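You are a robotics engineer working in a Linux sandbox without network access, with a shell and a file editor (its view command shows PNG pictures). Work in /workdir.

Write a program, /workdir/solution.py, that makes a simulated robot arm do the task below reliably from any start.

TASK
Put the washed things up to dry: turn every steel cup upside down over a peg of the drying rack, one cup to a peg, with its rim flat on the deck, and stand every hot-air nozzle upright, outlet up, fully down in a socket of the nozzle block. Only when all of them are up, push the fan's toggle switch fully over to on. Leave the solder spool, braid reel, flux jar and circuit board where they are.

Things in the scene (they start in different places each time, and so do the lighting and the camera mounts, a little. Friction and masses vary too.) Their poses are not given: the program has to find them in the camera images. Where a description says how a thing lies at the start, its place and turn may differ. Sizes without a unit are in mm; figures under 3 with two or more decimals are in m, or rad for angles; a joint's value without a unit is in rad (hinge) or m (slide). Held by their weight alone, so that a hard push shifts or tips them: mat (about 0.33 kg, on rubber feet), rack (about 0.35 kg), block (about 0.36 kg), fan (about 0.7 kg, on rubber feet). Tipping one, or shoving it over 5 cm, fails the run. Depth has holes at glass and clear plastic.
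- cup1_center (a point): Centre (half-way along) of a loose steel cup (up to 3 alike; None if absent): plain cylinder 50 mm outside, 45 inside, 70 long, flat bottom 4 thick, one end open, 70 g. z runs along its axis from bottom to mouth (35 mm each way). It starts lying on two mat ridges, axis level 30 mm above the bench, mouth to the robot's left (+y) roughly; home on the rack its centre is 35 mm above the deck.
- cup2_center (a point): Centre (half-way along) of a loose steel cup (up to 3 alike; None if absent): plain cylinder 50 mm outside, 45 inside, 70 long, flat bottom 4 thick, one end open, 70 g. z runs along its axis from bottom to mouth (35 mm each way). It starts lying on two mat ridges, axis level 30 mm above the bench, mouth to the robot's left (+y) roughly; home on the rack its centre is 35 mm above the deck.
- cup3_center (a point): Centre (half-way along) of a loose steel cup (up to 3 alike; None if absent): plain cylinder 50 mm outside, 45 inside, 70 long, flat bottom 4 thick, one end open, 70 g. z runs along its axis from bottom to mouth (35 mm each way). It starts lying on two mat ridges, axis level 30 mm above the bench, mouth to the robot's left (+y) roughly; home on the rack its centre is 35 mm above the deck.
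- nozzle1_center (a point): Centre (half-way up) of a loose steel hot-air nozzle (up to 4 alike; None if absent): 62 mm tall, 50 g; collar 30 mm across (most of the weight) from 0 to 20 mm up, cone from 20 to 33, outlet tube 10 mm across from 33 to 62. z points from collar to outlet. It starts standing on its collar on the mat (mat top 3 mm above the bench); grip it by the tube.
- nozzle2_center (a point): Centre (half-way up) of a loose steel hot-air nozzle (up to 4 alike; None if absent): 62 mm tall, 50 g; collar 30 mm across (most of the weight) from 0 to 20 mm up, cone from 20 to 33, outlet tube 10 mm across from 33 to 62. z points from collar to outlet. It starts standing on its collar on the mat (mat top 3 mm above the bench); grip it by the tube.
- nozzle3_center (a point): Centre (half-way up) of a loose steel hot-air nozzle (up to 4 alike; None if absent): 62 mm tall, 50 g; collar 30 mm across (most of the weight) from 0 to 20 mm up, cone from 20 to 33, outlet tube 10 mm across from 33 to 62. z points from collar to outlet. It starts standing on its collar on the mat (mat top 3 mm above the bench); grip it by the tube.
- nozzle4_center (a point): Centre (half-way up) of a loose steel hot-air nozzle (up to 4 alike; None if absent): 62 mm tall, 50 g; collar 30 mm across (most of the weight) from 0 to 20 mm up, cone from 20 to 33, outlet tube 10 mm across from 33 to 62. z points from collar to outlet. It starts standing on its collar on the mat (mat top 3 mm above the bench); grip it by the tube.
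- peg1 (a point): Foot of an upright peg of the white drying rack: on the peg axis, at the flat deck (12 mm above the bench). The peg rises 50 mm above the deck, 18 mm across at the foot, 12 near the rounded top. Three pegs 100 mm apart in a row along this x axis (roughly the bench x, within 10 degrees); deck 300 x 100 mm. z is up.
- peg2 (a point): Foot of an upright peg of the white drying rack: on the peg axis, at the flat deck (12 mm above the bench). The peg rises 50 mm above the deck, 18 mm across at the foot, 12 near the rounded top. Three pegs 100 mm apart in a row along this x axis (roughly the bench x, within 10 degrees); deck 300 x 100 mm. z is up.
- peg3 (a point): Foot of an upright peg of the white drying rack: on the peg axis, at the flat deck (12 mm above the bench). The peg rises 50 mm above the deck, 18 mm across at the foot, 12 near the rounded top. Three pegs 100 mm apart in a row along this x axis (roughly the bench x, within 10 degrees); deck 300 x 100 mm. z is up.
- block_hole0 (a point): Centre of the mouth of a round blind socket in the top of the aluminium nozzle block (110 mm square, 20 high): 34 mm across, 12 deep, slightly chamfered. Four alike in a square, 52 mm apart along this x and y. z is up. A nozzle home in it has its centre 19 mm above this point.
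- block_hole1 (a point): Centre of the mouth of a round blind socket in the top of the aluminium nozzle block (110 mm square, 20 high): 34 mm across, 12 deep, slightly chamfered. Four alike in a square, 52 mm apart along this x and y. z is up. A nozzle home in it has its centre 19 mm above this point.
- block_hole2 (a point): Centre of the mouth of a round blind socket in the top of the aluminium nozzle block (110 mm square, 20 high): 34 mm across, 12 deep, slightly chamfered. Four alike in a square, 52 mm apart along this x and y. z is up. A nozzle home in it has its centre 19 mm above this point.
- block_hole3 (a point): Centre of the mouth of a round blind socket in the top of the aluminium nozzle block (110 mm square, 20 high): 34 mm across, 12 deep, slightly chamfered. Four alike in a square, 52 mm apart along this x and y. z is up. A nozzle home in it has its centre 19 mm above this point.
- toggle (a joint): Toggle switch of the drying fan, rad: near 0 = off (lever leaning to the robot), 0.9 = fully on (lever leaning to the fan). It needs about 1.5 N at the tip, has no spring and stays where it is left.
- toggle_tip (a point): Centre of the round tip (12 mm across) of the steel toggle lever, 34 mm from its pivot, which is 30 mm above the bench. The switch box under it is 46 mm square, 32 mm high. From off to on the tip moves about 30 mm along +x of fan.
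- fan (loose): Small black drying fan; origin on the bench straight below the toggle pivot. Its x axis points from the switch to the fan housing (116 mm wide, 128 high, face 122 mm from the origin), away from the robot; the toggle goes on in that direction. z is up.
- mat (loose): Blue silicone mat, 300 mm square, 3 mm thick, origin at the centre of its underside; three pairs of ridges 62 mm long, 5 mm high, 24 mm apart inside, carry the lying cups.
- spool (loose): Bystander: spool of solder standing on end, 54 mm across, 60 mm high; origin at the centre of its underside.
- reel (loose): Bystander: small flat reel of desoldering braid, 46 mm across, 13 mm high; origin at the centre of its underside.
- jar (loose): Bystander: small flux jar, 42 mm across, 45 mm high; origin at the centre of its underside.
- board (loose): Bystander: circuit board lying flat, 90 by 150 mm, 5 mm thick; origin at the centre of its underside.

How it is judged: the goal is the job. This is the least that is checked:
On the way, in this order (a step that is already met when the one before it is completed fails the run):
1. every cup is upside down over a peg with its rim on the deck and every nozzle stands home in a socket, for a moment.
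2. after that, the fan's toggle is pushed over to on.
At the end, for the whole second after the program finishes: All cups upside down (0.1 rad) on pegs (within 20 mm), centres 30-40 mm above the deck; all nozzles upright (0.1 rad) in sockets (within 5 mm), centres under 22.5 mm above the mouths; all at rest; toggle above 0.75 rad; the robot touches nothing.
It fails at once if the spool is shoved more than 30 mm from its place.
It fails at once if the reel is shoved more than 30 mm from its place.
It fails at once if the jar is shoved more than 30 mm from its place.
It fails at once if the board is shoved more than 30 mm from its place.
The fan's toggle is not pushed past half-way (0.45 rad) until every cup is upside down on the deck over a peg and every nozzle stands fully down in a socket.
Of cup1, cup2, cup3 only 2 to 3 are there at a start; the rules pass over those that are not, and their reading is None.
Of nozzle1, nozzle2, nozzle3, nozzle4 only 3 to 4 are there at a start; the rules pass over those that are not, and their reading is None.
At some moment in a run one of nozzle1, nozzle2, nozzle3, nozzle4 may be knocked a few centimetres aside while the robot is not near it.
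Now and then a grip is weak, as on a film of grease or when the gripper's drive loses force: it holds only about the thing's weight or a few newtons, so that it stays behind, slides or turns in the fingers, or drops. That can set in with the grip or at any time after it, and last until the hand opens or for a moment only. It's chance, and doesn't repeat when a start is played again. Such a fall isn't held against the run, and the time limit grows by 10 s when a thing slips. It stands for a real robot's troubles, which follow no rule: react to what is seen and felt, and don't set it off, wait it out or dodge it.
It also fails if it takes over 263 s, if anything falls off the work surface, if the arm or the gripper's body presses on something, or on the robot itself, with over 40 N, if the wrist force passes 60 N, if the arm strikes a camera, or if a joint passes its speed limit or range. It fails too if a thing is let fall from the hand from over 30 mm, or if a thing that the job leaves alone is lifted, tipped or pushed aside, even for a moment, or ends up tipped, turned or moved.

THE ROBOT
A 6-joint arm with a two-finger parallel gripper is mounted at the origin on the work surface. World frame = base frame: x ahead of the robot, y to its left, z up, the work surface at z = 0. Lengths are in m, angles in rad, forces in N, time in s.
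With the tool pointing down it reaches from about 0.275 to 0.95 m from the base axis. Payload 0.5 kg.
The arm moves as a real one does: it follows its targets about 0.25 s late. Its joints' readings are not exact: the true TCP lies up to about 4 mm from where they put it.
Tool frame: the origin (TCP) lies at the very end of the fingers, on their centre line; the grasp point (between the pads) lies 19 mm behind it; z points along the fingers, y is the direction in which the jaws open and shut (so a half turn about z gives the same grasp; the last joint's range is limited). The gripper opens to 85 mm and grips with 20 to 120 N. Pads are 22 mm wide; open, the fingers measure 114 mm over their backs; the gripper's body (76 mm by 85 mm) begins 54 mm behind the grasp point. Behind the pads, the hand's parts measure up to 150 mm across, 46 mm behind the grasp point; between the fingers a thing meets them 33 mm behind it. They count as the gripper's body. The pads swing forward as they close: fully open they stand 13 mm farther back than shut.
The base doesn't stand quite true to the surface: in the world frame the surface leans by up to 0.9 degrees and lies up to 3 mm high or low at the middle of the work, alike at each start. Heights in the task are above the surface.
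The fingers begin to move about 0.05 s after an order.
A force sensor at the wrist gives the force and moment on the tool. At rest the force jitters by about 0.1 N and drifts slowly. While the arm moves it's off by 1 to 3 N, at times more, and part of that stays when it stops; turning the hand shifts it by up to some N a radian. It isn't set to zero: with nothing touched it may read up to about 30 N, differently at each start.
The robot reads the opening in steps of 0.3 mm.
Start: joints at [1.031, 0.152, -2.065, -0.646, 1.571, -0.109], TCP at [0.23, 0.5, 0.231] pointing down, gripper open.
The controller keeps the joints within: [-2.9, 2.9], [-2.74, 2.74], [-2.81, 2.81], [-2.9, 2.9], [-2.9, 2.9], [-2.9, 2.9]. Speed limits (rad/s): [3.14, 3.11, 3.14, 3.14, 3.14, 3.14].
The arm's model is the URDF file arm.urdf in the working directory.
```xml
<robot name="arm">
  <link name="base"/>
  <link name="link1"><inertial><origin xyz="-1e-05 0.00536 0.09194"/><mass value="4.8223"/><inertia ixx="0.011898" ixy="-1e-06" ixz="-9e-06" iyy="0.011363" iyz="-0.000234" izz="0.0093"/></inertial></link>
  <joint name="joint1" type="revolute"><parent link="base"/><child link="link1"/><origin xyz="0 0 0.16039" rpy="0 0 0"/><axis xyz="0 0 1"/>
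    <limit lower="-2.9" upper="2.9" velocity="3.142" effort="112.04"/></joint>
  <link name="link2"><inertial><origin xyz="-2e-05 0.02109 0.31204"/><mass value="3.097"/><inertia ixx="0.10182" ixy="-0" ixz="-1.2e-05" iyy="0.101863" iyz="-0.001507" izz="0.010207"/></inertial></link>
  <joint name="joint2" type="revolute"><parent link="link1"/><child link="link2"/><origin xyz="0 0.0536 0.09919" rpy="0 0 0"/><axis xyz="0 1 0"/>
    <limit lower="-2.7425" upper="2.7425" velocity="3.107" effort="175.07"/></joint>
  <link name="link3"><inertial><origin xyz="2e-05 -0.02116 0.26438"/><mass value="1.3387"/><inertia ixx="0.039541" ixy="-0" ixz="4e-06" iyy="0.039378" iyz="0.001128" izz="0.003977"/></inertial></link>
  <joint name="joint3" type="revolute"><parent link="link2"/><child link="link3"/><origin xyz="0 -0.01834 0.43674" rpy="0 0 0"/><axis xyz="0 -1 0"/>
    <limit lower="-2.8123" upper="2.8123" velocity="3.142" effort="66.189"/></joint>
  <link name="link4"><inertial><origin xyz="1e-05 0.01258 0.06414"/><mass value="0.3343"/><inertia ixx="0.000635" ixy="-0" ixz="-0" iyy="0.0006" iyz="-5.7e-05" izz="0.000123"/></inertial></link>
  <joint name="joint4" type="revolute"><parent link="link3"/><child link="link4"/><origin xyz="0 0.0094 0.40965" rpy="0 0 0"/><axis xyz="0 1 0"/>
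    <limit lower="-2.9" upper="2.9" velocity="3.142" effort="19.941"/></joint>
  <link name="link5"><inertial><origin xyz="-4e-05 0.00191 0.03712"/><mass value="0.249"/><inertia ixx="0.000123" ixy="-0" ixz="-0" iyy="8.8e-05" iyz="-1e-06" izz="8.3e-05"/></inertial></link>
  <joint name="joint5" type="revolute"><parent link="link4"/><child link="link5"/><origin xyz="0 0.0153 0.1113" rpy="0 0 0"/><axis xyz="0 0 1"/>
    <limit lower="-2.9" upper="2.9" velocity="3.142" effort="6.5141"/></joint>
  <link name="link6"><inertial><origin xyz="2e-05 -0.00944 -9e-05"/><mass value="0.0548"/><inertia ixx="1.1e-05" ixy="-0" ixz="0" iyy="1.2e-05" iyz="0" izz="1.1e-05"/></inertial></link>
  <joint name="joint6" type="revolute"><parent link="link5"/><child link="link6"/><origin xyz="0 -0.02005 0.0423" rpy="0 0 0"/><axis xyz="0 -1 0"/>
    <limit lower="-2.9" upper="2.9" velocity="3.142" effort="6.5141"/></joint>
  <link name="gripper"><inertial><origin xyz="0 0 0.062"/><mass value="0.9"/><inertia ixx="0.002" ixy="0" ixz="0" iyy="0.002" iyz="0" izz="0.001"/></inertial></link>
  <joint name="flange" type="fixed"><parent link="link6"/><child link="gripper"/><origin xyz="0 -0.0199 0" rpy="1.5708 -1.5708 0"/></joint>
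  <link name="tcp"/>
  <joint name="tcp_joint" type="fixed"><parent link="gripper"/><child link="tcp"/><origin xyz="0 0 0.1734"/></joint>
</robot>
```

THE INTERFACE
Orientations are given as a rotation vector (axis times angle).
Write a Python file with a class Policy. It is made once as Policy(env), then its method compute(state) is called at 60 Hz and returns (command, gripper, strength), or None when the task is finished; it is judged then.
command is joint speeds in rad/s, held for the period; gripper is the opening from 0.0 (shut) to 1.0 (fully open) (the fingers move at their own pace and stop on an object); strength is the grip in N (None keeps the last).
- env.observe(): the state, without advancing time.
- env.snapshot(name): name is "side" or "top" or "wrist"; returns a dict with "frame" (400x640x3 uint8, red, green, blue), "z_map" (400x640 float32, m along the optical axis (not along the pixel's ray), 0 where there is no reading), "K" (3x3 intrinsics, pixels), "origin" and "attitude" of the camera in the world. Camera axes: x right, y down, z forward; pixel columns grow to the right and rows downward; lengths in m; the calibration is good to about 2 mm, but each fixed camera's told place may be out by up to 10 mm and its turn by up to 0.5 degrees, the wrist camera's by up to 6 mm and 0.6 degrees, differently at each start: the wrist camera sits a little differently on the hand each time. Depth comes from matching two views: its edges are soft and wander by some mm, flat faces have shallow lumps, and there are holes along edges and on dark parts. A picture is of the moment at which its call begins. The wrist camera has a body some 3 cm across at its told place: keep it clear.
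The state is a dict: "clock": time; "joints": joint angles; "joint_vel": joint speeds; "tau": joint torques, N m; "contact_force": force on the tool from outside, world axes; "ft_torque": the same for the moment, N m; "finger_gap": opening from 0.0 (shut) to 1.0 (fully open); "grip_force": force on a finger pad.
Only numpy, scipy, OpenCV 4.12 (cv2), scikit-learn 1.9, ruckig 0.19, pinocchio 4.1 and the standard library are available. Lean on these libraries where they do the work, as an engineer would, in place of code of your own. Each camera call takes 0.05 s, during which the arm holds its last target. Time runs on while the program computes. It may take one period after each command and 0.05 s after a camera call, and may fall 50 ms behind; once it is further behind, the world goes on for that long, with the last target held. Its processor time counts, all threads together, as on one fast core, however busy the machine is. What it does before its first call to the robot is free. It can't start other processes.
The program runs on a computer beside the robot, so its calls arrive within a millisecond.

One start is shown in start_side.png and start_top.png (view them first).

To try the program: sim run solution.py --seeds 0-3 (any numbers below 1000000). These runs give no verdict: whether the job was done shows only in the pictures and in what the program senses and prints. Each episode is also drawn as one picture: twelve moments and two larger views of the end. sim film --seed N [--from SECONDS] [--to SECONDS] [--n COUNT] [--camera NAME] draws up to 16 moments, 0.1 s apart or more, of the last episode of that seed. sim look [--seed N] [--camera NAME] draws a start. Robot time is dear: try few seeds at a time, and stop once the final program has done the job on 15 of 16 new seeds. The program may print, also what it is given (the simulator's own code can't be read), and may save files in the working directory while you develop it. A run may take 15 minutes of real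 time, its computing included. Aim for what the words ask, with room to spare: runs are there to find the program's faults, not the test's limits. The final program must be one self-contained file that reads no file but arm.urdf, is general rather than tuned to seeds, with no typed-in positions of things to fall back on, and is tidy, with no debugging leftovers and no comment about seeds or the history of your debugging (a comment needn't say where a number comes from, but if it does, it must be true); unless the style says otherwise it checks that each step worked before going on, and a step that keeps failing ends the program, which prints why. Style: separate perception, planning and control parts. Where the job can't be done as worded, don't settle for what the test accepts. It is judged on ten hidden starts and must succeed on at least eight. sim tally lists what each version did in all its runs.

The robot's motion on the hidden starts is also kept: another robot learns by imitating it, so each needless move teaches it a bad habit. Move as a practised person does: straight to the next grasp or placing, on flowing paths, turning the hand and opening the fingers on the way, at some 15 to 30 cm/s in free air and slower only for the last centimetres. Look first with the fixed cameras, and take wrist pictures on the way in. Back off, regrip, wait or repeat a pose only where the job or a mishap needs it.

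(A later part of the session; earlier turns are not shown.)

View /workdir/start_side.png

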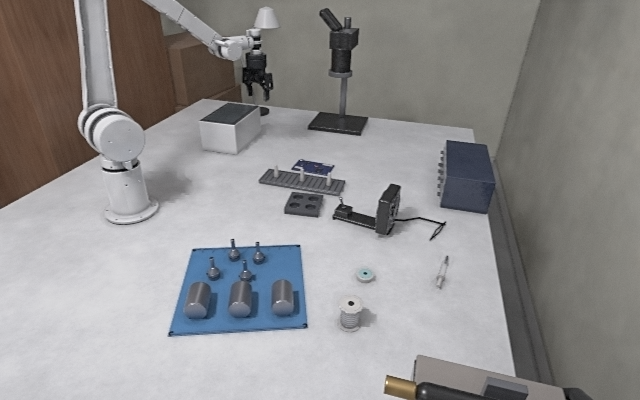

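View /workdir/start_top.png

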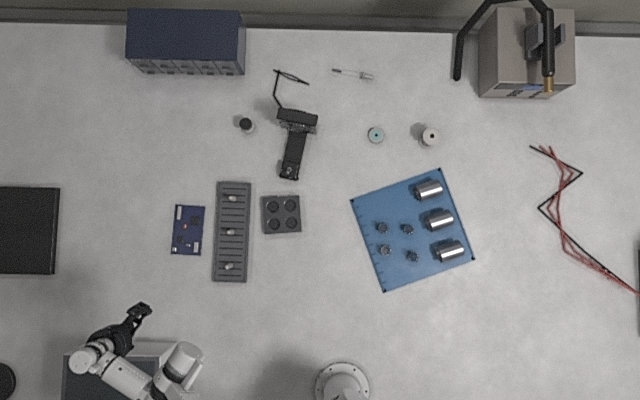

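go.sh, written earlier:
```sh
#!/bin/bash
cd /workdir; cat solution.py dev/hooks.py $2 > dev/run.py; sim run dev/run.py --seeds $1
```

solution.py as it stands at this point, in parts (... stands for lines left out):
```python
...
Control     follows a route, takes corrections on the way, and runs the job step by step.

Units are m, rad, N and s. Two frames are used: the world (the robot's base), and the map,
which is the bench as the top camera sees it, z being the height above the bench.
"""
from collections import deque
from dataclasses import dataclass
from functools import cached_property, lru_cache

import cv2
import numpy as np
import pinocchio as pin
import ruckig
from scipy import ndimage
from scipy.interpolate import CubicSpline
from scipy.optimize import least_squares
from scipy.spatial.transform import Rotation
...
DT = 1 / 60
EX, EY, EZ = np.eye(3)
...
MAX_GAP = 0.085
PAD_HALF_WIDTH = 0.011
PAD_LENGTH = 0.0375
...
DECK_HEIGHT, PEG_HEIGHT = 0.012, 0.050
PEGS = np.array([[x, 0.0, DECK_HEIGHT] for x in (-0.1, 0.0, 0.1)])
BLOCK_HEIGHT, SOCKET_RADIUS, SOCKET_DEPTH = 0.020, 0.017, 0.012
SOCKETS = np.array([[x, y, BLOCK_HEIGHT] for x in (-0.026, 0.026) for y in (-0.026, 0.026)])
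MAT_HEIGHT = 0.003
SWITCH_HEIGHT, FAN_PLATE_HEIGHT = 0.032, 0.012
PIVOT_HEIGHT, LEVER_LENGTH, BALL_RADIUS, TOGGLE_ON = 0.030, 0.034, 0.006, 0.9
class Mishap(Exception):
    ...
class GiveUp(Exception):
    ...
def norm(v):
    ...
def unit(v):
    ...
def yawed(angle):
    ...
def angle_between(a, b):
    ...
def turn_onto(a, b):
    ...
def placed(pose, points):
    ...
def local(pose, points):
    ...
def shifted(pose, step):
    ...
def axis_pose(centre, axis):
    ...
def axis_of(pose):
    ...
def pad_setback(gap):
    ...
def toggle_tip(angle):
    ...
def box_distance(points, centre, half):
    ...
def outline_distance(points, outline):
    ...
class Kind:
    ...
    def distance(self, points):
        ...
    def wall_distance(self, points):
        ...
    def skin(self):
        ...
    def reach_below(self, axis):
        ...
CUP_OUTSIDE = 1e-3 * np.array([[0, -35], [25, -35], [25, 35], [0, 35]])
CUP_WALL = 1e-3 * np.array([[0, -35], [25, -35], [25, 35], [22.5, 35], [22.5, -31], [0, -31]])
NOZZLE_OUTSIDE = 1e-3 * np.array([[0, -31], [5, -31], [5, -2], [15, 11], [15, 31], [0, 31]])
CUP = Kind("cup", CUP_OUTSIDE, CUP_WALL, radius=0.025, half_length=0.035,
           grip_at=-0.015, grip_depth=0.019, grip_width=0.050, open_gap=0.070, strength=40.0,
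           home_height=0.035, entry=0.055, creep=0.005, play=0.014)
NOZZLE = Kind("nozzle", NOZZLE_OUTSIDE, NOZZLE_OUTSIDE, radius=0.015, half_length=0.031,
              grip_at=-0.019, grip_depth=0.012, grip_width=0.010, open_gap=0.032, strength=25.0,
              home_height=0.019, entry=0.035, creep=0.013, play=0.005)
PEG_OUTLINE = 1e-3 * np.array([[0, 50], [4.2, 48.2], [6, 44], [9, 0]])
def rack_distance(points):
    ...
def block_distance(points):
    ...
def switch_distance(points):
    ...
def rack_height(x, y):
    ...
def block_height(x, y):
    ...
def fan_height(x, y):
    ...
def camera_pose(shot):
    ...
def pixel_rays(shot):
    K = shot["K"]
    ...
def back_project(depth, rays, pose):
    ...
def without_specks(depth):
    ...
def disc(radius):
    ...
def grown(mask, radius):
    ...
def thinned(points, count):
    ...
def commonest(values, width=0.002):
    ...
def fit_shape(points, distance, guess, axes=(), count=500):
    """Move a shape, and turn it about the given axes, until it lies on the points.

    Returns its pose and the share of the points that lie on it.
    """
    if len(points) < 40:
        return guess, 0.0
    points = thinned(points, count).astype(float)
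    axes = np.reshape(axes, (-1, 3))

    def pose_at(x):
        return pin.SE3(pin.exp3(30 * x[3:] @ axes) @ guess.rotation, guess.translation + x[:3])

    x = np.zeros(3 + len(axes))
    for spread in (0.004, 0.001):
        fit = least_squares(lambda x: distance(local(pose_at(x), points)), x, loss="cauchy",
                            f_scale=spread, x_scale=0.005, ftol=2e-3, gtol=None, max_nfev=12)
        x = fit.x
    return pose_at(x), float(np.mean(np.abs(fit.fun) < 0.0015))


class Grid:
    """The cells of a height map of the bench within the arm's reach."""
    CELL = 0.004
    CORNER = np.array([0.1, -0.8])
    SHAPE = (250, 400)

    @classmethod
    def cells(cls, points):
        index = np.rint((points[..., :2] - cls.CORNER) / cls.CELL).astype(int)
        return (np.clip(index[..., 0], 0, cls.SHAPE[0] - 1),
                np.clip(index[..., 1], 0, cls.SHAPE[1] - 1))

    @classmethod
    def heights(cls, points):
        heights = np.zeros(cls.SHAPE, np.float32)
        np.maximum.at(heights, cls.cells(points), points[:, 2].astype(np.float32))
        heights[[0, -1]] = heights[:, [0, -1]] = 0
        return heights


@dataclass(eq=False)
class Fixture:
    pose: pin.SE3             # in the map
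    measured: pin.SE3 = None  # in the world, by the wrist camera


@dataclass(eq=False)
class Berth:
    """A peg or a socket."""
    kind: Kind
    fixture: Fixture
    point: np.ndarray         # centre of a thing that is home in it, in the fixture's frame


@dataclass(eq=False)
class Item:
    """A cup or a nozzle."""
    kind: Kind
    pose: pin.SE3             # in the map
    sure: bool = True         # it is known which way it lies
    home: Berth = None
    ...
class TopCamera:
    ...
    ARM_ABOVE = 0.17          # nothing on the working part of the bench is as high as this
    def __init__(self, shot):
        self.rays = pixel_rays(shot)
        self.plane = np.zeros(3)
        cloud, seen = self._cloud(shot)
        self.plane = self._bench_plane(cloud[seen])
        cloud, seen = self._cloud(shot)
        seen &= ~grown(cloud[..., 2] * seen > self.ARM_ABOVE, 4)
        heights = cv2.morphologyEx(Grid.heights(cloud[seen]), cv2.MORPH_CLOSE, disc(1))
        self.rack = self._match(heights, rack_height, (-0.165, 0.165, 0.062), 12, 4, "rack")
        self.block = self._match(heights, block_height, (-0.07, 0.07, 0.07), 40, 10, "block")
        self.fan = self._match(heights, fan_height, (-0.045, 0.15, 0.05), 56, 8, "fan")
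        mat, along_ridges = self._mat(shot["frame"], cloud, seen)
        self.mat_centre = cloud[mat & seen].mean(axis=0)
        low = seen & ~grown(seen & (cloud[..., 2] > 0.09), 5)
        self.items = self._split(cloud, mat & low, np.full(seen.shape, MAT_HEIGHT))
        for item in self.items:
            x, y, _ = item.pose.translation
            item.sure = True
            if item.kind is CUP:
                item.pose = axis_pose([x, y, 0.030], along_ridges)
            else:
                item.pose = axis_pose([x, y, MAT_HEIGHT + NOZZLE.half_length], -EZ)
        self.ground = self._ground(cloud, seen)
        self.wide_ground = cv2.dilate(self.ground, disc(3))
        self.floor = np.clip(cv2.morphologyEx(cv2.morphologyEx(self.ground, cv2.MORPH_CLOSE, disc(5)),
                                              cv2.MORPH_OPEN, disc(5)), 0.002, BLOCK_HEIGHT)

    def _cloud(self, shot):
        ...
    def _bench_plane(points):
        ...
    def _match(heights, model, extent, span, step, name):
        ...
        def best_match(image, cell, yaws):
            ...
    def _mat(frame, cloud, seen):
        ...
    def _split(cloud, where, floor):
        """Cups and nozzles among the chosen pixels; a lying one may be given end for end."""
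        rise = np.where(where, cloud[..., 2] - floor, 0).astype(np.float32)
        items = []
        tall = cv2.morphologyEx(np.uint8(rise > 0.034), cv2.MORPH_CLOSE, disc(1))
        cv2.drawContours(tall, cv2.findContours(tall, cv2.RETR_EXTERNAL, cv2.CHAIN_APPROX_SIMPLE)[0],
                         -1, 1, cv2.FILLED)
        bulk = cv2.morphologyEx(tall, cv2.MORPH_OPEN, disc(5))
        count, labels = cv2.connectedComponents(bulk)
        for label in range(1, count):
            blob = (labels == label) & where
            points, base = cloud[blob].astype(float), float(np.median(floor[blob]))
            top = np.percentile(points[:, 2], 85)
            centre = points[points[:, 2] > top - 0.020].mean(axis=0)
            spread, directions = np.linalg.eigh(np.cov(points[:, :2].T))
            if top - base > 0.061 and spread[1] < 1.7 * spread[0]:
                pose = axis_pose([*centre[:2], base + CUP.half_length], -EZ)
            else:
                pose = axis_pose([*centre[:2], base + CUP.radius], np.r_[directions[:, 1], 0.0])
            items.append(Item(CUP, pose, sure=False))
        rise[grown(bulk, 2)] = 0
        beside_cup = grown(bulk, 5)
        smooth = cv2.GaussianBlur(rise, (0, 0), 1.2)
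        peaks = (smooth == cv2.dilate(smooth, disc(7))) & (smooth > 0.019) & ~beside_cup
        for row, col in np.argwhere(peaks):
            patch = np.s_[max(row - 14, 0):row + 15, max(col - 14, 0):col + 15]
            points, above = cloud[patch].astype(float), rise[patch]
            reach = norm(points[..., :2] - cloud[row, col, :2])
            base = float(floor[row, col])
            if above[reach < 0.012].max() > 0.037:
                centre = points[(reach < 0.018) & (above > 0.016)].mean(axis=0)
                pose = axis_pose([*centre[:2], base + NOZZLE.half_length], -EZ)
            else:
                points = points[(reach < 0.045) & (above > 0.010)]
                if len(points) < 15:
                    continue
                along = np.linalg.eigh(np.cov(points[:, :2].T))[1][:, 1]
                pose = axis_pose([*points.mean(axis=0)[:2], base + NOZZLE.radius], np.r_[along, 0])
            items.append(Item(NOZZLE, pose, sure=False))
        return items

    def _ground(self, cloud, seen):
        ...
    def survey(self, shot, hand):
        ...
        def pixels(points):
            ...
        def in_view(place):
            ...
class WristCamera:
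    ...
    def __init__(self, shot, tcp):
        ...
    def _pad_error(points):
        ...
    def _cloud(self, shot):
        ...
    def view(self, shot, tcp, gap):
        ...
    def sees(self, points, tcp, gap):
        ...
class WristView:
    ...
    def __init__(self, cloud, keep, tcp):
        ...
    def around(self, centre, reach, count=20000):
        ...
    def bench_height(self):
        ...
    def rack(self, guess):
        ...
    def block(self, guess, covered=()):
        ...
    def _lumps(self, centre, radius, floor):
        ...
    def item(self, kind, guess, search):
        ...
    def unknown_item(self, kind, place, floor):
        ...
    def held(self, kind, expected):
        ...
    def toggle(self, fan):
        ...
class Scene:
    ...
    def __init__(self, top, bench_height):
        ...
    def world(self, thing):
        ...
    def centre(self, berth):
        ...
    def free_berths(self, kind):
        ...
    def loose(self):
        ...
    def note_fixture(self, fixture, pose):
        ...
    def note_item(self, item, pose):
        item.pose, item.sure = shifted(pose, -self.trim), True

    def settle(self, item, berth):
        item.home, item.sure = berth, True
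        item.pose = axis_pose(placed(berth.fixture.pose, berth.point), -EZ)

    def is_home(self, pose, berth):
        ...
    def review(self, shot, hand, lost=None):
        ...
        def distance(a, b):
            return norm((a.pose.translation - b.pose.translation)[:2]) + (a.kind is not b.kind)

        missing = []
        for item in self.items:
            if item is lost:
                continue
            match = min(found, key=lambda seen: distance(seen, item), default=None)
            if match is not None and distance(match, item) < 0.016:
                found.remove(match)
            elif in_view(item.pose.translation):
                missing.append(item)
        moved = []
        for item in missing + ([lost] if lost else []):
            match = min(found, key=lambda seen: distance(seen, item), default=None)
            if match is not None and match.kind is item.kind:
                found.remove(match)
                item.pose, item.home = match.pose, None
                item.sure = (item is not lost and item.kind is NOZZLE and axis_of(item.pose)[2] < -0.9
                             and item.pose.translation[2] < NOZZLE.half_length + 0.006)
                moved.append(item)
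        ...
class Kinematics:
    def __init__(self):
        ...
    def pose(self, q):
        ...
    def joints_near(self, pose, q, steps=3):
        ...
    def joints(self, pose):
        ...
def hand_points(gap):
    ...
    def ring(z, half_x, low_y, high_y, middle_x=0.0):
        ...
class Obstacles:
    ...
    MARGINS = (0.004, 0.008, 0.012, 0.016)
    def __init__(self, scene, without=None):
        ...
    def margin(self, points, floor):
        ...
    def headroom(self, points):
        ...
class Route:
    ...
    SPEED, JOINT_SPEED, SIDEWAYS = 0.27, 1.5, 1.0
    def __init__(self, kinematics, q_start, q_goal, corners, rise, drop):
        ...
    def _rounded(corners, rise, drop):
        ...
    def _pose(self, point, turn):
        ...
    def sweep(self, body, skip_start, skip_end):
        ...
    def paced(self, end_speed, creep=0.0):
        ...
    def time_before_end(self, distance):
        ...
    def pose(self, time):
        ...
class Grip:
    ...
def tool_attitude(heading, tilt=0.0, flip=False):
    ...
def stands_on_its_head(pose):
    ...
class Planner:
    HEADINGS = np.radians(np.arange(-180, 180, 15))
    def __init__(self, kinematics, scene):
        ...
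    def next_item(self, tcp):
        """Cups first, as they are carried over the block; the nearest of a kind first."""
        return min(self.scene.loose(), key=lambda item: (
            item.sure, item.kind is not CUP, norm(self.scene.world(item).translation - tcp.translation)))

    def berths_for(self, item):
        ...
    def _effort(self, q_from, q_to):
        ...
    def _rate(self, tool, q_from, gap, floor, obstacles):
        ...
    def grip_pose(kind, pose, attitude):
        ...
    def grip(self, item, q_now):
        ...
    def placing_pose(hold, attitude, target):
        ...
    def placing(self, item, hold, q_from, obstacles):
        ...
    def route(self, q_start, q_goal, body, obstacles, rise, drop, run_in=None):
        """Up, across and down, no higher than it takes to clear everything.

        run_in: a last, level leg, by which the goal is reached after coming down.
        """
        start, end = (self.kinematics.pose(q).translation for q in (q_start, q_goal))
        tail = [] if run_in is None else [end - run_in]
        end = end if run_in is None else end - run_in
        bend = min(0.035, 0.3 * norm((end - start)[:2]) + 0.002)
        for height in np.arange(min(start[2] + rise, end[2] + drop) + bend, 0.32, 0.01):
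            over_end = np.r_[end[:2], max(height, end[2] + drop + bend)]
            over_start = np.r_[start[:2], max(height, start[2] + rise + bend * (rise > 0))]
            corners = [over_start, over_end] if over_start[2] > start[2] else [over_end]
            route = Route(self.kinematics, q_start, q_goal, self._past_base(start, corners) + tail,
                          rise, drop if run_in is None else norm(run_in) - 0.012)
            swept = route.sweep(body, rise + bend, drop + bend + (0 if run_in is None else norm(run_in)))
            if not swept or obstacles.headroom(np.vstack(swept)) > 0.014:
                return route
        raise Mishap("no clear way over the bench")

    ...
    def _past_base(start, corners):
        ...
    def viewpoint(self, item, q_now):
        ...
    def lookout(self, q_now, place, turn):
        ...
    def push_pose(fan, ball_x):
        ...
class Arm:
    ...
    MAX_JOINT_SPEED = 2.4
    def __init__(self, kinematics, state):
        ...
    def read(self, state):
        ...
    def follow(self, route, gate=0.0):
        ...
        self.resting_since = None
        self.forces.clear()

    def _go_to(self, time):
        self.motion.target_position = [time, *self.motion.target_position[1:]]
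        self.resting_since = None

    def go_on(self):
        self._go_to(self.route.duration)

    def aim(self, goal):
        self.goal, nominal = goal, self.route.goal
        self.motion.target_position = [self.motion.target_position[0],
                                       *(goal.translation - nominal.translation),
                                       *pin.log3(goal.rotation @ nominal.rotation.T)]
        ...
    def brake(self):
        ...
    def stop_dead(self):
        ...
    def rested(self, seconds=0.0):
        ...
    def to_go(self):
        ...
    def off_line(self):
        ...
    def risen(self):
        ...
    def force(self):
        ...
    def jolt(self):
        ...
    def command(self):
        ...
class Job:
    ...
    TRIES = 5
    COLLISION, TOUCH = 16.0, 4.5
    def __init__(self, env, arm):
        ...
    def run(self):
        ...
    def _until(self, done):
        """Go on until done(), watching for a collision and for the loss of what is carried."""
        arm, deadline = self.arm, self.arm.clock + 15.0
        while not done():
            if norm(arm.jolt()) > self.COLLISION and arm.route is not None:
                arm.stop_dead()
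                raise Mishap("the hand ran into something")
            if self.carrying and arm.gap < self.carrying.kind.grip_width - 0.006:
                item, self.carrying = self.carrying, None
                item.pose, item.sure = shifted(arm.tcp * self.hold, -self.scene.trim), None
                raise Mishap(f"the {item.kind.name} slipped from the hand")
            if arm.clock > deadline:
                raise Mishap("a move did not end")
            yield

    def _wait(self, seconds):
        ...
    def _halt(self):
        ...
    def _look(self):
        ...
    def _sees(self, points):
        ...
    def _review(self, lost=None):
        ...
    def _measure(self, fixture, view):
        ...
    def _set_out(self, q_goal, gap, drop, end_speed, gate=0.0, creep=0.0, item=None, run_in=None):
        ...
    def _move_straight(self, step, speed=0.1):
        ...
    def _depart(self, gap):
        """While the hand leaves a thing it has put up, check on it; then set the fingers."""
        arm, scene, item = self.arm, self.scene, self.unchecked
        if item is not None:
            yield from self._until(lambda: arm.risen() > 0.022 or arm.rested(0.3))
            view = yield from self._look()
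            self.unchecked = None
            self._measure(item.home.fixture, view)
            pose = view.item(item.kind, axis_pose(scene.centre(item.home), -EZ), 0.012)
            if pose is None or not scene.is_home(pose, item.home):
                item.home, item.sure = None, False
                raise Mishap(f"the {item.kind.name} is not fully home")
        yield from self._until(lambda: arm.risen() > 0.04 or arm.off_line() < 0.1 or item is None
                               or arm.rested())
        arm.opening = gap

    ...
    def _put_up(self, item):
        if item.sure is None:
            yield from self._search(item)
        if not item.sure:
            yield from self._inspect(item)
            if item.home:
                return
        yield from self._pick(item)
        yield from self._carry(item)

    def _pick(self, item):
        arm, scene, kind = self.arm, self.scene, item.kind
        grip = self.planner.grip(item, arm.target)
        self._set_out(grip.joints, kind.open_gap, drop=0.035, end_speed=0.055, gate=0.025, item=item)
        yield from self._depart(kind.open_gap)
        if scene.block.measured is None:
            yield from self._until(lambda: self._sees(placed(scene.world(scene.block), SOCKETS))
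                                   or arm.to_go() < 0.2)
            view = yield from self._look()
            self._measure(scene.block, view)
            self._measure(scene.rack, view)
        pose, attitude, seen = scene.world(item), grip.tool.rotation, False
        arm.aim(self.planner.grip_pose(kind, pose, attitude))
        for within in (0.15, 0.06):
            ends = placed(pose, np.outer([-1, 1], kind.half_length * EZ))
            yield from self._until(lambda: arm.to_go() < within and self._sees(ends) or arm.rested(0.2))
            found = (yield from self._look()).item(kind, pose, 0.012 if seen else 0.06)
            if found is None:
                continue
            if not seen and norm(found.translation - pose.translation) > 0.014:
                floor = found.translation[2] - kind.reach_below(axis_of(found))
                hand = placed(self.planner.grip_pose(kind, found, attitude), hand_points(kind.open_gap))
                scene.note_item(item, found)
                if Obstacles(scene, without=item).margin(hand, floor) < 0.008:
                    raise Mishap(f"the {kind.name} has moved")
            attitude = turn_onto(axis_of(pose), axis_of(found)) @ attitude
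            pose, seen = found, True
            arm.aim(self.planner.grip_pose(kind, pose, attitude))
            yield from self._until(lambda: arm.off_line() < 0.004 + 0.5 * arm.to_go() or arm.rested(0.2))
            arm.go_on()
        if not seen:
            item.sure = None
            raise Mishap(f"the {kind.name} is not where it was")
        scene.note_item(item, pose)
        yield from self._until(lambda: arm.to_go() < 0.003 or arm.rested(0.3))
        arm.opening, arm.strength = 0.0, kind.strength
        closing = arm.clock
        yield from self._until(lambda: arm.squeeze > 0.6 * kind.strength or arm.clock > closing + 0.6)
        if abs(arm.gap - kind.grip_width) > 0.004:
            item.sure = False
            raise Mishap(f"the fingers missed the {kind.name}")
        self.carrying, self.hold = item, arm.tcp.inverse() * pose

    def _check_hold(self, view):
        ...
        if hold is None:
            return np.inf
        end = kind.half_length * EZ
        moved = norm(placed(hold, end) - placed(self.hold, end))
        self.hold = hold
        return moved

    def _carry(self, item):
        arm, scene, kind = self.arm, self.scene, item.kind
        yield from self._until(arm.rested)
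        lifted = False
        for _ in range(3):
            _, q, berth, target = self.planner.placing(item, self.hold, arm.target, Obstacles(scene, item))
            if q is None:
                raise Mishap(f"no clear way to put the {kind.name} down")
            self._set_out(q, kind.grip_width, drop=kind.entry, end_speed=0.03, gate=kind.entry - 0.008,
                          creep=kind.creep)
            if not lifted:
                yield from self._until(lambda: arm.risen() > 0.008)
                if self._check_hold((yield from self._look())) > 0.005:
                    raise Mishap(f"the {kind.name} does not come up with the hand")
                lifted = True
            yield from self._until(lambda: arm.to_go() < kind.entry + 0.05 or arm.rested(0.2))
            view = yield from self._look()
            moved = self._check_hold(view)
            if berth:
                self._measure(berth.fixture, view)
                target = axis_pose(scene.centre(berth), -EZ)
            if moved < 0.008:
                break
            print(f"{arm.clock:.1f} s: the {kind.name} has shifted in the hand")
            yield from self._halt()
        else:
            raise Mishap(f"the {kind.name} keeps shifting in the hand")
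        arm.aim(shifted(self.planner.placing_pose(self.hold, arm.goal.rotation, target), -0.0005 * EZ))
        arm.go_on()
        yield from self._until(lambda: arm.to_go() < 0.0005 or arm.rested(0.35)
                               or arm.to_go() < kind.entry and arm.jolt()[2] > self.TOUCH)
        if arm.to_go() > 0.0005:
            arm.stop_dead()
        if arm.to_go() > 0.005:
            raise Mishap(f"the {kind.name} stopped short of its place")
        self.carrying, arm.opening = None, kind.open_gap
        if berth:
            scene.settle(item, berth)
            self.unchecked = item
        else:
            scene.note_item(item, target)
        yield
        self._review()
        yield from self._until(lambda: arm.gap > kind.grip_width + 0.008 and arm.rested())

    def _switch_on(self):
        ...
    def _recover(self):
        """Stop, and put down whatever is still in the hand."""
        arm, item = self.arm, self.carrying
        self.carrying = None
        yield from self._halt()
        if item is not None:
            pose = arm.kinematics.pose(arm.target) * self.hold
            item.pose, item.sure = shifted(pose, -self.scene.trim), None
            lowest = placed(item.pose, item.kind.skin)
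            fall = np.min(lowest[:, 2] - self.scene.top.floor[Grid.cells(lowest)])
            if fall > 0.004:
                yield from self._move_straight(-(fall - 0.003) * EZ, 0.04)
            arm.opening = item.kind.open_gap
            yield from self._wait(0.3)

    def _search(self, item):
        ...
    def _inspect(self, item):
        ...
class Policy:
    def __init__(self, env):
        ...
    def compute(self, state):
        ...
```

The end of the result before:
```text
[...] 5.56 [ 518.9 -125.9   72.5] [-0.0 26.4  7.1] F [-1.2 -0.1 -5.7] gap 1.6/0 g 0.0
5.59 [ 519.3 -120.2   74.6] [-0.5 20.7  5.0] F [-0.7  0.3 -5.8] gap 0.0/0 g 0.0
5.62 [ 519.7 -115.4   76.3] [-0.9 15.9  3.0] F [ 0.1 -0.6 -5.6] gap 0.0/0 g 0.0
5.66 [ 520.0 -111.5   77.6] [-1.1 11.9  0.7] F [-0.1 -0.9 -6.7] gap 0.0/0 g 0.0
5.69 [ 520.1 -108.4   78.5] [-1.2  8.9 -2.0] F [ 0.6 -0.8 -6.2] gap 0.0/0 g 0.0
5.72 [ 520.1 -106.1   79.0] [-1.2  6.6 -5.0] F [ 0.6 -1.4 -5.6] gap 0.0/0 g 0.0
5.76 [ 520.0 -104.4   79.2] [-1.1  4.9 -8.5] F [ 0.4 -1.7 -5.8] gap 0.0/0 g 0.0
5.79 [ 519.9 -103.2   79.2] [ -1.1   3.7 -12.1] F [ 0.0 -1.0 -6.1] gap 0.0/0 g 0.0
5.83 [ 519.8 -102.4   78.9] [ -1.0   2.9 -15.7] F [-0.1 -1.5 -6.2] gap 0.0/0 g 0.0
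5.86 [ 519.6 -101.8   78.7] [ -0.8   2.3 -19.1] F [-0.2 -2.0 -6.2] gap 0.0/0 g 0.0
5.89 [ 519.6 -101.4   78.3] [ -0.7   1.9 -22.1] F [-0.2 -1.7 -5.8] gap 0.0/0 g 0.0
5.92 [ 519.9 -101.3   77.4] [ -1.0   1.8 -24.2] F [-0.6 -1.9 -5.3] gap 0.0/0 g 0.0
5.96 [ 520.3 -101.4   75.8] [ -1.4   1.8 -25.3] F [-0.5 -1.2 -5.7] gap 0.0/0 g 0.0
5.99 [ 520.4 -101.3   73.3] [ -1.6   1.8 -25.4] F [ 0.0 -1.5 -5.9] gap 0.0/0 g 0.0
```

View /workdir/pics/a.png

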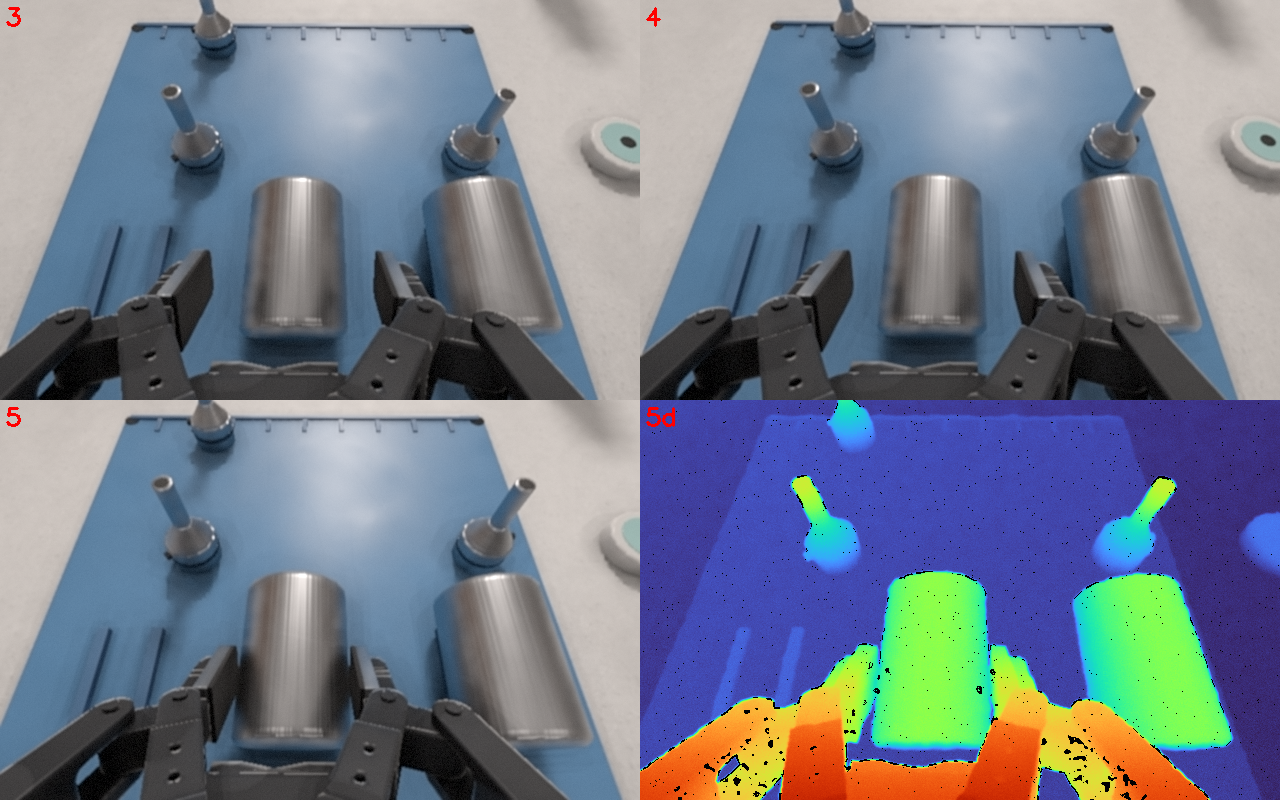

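```bash
cd /workdir; cat > dev/a5.py <<'E'
import pickle,numpy as np,cv2,sys
from scipy.signal import lfilter
from scipy.optimize import least_squares
np.set_printoptions(precision=4,suppress=True,linewidth=170)
L=pickle.load(open(f'data/run_{sys.argv[1]}.pkl','rb'))['ticks']
t=np.array([l[0]['clock'] for l in L]);q=np.array([l[0]['joints'] for l in L]);qt=np.array([l[2] for l in L])
# command issue time: one period before next state
ti=np.r_[t[1:],t[-1]+1/60]
tt=np.arange(0,t[-1],1/600)
im=np.zeros((1200,1400,3),np.uint8)
for j in range(6):
    u=np.interp(tt,np.c_[ti-1/60+1e-6,ti].ravel(),np.c_[np.r_[q[0,j],qt[:-1,j]],qt[:,j]].ravel())-q[0,j]
    def mod(x):
        y=u
        for tau in x[1:3]:
            a=np.exp(-1/600/max(tau,1e-4));y=lfilter([1-a],[1,-a],y)
        return np.interp(t-x[0],tt,y)+q[0,j]
    def f(x):
        m=mod(x);v=np.gradient(m,t);return m-q[:,j]-x[3]*np.tanh(v/.005)
    r=least_squares(f,[.1,.1,.03,.001]);print(j,r.x,abs(r.fun).max())
    m=mod(r.x);e=m-q[:,j];v=np.gradient(m,t);X=t/t[-1]*1400
    cv2.line(im,(0,100+200*j),(1400,100+200*j),(80,80,80))
    cv2.polylines(im,[np.c_[X,100+200*j-e*2e4].astype(np.int32)],False,(255,255,255));cv2.polylines(im,[np.c_[X,100+200*j-v*150].astype(np.int32)],False,(0,200,0))
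cv2.imwrite('pics/a.png',im)
E
python dev/a5.py 4912_896
```

View /workdir/pics/a.png

```text
0 [0.0901 0.1126 0.0397 0.0008] 0.003657935145766846
1 [ 0.1527  0.1069  0.0001 -0.0001] 0.006981758452257506
2 [0.127  0.1227 0.0001 0.0017] 0.004347176134825633
3 [ 0.1202  0.1403 -0.0023 -0.0002] 0.004587111714121227
4 [0.0539 0.0945 0.0945 0.0009] 0.00213800120582757
5 [0.0587 0.1147 0.068  0.0003] 0.00170313875318347
```

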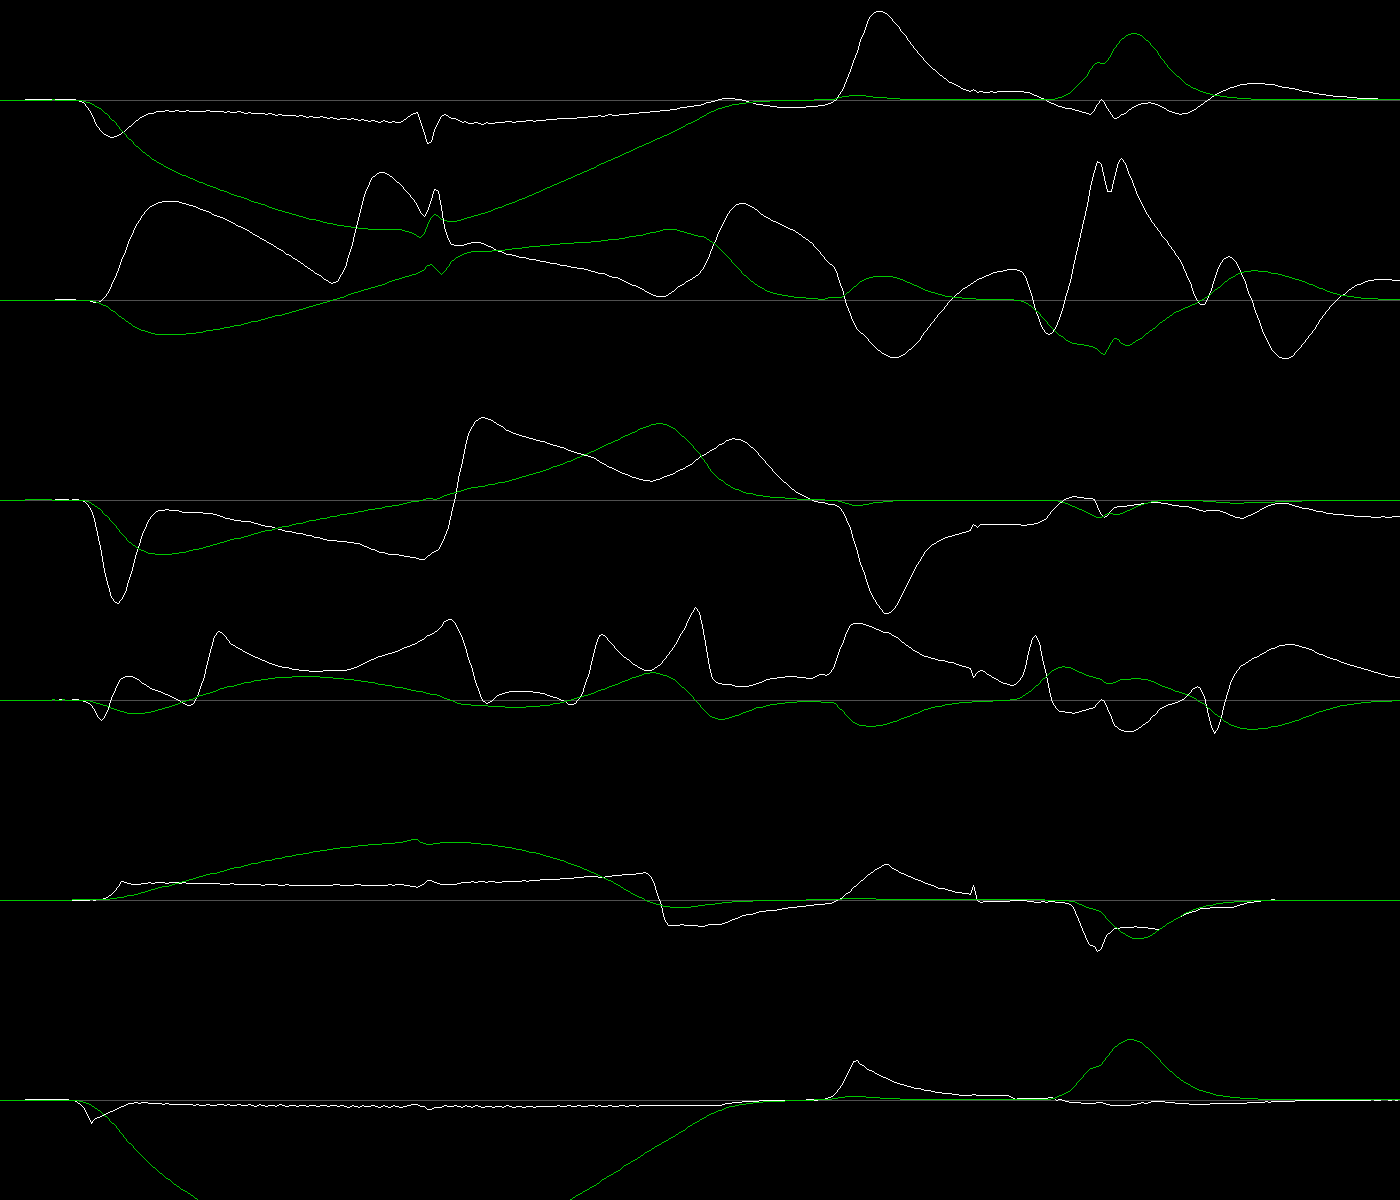

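```bash
cd /workdir; python - <<'E'
exec(open('dev/ed.py').read())
s=open(S).read()
s=s.replace('from functools','from enum import IntEnum\nfrom functools')
s=s.replace('''@dataclass(eq=False)
class Item:''','''class Fix(IntEnum):
    """How much is known of where an item is."""
    LOST = 0
    SIGHTED = 1               # its place, but not which way it lies
    KNOWN = 2


@dataclass(eq=False)
class Item:''')
s=s.replace('    sure: bool = True         # it is known which way it lies\n','    fix: Fix = Fix.SIGHTED\n')
s=s.replace(', sure=False))','))').replace('item.sure = True','item.fix = Fix.KNOWN')
s=s.replace('item.pose, item.sure = shifted(pose, -self.trim), True','item.pose, item.fix = shifted(pose, -self.trim), Fix.KNOWN')
s=s.replace('item.home, item.sure = berth, True','item.home, item.fix = berth, Fix.KNOWN')
s=s.replace('''                item.sure = (item is not lost and item.kind is NOZZLE and axis_of(item.pose)[2] < -0.9
                             and item.pose.translation[2] < NOZZLE.half_length + 0.006)
''','''                stands = (item.kind is NOZZLE and axis_of(item.pose)[2] < -0.9
                          and item.pose.translation[2] < NOZZLE.half_length + 0.006)
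                item.fix = Fix.KNOWN if stands and item.failures < 2 else Fix.SIGHTED
''')
s=s.replace('item.sure, item.kind is not CUP','item.fix, item.kind is not CUP')
s=s.replace('item.home, item.sure = None, False','item.home, item.fix = None, Fix.SIGHTED')
s=s.replace('if item.sure is None:','if item.fix is Fix.LOST:').replace('if not item.sure:','if item.fix is Fix.SIGHTED:')
s=s.replace('item.sure = None','item.fix = Fix.LOST').replace('item.sure = False','item.fix = Fix.SIGHTED')
s=s.replace('item.pose, item.sure = shifted(arm.tcp * self.hold, -self.scene.trim), None','item.pose, item.fix = shifted(arm.tcp * self.hold, -self.scene.trim), Fix.LOST')
open(S,'w').write(s)
sub(S,'''        end = end if run_in is None else end - run_in
''','''        end = end if run_in is None else end - run_in
        if norm((end - start)[:2]) < 0.012 and run_in is None and np.abs(q_goal - q_start).max() < 0.3:
            return Route(self.kinematics, q_start, q_goal, [], 0.0, 0.0)
''')
sub(S,'''    def go_on(self):
        self._go_to(self.route.duration)
''','''    def go_on(self, gate=0.0):
        self._go_to(self.route.time_before_end(gate))
''')
sub(S,'''            ends = placed(pose, np.outer([-1, 1], kind.half_length * EZ))
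''','''            ends = placed(pose, np.outer([-0.02, 0.02], EZ)) + 0.015 * EZ
''')
sub(S,'''        yield from self._until(lambda: arm.squeeze > 0.6 * kind.strength or arm.clock > closing + 0.6)
        if abs(arm.gap - kind.grip_width) > 0.004:
            item.fix = Fix.SIGHTED
''','''        yield from self._until(lambda: arm.squeeze > 0.6 * kind.strength or arm.clock > closing + 0.5)
        if abs(arm.gap - kind.grip_width) > 0.004:
            item.fix, arm.opening = Fix.SIGHTED, kind.open_gap
''')
between(S,'    def _carry(self, item):','        self.carrying, arm.opening = None, kind.open_gap','''    def _set_out_with(self, item):
        """Start carrying a thing to its place; returns its berth and the pose it is to have."""
        arm, kind = self.arm, item.kind
        _, q, berth, target = self.planner.placing(item, self.hold, arm.target, Obstacles(self.scene, item))
        if q is None:
            raise Mishap(f"no clear way to put the {kind.name} down")
        self._set_out(q, kind.grip_width, drop=kind.entry, end_speed=0.03, gate=kind.creep + 0.012,
                      creep=kind.creep)
        return berth, target

    def _check_lift(self, item):
        """Feel and see whether the thing comes up with the hand; if not, leave it where it is."""
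        arm, kind = self.arm, item.kind

        def weak():
            return arm.squeeze < 0.4 * kind.strength

        yield from self._until(lambda: arm.risen() > 0.004 or weak())
        if not weak() and self._check_hold((yield from self._look())) < 0.005 and not weak():
            return
        self.carrying = None
        lift = arm.start
        yield from self._halt()
        pose = (yield from self._look()).item(kind, self.scene.world(item), 0.012)
        if pose is None or norm(pose.translation - self.scene.world(item).translation) > 0.004:
            yield from self._move_straight(lift.translation - arm.kinematics.pose(arm.target).translation, 0.05)
        arm.opening = kind.open_gap
        yield from self._until(lambda: arm.gap > kind.open_gap - 0.004)
        raise Mishap(f"the grip on the {kind.name} does not hold")

    def _carry(self, item):
        arm, scene, kind = self.arm, self.scene, item.kind
        yield from self._until(arm.rested)
        berth, target = self._set_out_with(item)
        yield from self._check_lift(item)
        for _ in range(self.TRIES):
            yield from self._until(lambda: arm.to_go() < kind.entry + 0.055 or arm.rested(0.2))
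            view = yield from self._look()
            moved = self._check_hold(view)
            if berth:
                self._measure(berth.fixture, view)
                target = axis_pose(scene.centre(berth), -EZ)
            if moved > 0.008:
                print(f"{arm.clock:.1f} s: the {kind.name} has shifted in the hand")
                yield from self._halt()
            elif (yield from self._lower(kind, target)):
                break
            else:
                print(f"{arm.clock:.1f} s: the {kind.name} stopped short of its place")
                yield from self._wait(0.1)
                yield from self._move_straight((kind.entry + 0.005 - arm.to_go()) * EZ)
            berth, target = self._set_out_with(item)
        else:
            raise Mishap(f"the {kind.name} cannot be put in its place")
''')
sub(S,'''    def _carry(self, item):''','''    def _lower(self, kind, target):
        """Bring the held thing down to the target, by feel at the end. False if it stops short."""
        arm = self.arm
        arm.aim(shifted(self.planner.placing_pose(self.hold, arm.goal.rotation, target), -0.0005 * EZ))
        arm.go_on(kind.creep + 0.002)
        yield from self._until(lambda: arm.off_line() < kind.play / 4 + 0.1 * (arm.to_go() - kind.creep - 0.008)
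                               and arm.to_go() < kind.creep + 0.025 or arm.rested(0.5))
        arm.go_on()
        yield from self._until(lambda: arm.rested(0.3) or arm.jolt()[2] > self.TOUCH)
        if not arm.rested(0.3):
            arm.stop_dead()
        return arm.to_go() < 0.005

    def _carry(self, item):''')
sub(S,'''            item.pose, item.sure = shifted(pose, -self.scene.trim), None''' if False else '''item.pose, item.sure = shifted(pose, -self.scene.trim), None''','''item.pose, item.fix = shifted(pose, -self.scene.trim), Fix.LOST''')
E
grep -n "sure" solution.py | grep -v -i measure; dev/go.sh 2; cat data/run_4912_896.txt
```

```text
seed 2: stopped at 35.36 s: the program stopped with an error, or used up its computing time (35.36 s, 0.12 s of it while the program computed)
  peaks (forces smoothed over 0.04 s; joint_speed as a share of its limit): {'wrist_N': 8.58, 'joint_speed': 0.36}
  printed:
    Traceback (most recent call last):
      File "/workdir/dev/run.py", line 1668, in compute
        pickle.dump(LOG, open(name, 'wb')); open(name[:-3] + 'txt', 'w').write("\n".join(LOG['notes']) + "\n"); _print(name, 'at', round(st['clock'], 1))
        ~~~~~~~~~~~^^^^^^^^^^^^^^^^^^^^^^^
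    OSError: [Errno 27] File too large
    14.4 s: the grip on the cup does not hold
    24.4 s: the grip on the nozzle does not hold
    27.0 s: the grip on the nozzle does not hold
    29.6 s: the grip on the nozzle does not hold
    32.3 s: the grip on the nozzle does not hold
    35.3 s: the grip on the nozzle does not hold
    Stopping: 5 tries failed, the last with: the grip on the nozzle does not hold
seed 2 drawn, picture: /workdir/pics/film_11_2.png
1 run
  0.00 shot 0 top
  0.00 shot 1 wrist
  0.00 rack (23ms) -> [439.  377.7   2.6] ax [0.009 0.001 1.   ]
  0.00 grip (28ms) -> q [-0.7   0.66 -2.   -0.59  2.21 -2.31] hold [10.6 -0.  -8.4] ax [0.707 0.    0.707]
  0.00 route (0ms) 0.0 0.035 -> len 0.805 top 0.231
  1.94 shot 2 wrist
  1.94 block (16ms) -> [465.2 177.7   0.9] ax [ 0.007 -0.007  1.   ]
  1.94 rack (4ms) -> None
  3.77 shot 3 wrist
  3.77 item (20ms) cup [ 514.5 -182.5   30.9] ax [0.121 0.993 0.   ] -> [ 514.7 -177.1   29.5] ax [0.121 0.993 0.   ]
  3.88 shot 4 wrist
  3.88 item (16ms) cup [ 514.7 -177.1   29.5] ax [0.121 0.993 0.   ] -> [ 514.8 -177.2   29.5] ax [0.119 0.993 0.   ]
  3.88 note_item (0ms) [ 514.8 -177.2   29.5] ax [0.119 0.993 0.   ] -> None
  4.74 route (0ms) 0.02 0.055 -> len 0.649 top 0.130
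  5.21 shot 5 wrist
  5.21 held (28ms) [10.3 -0.9 -7. ] ax [ 0.708 -0.     0.706] -> [-2.4 -0.   2.6] ax [ 0.708 -0.     0.706]
  5.21 !! 5.2 s: the cup does not come up with the hand
```

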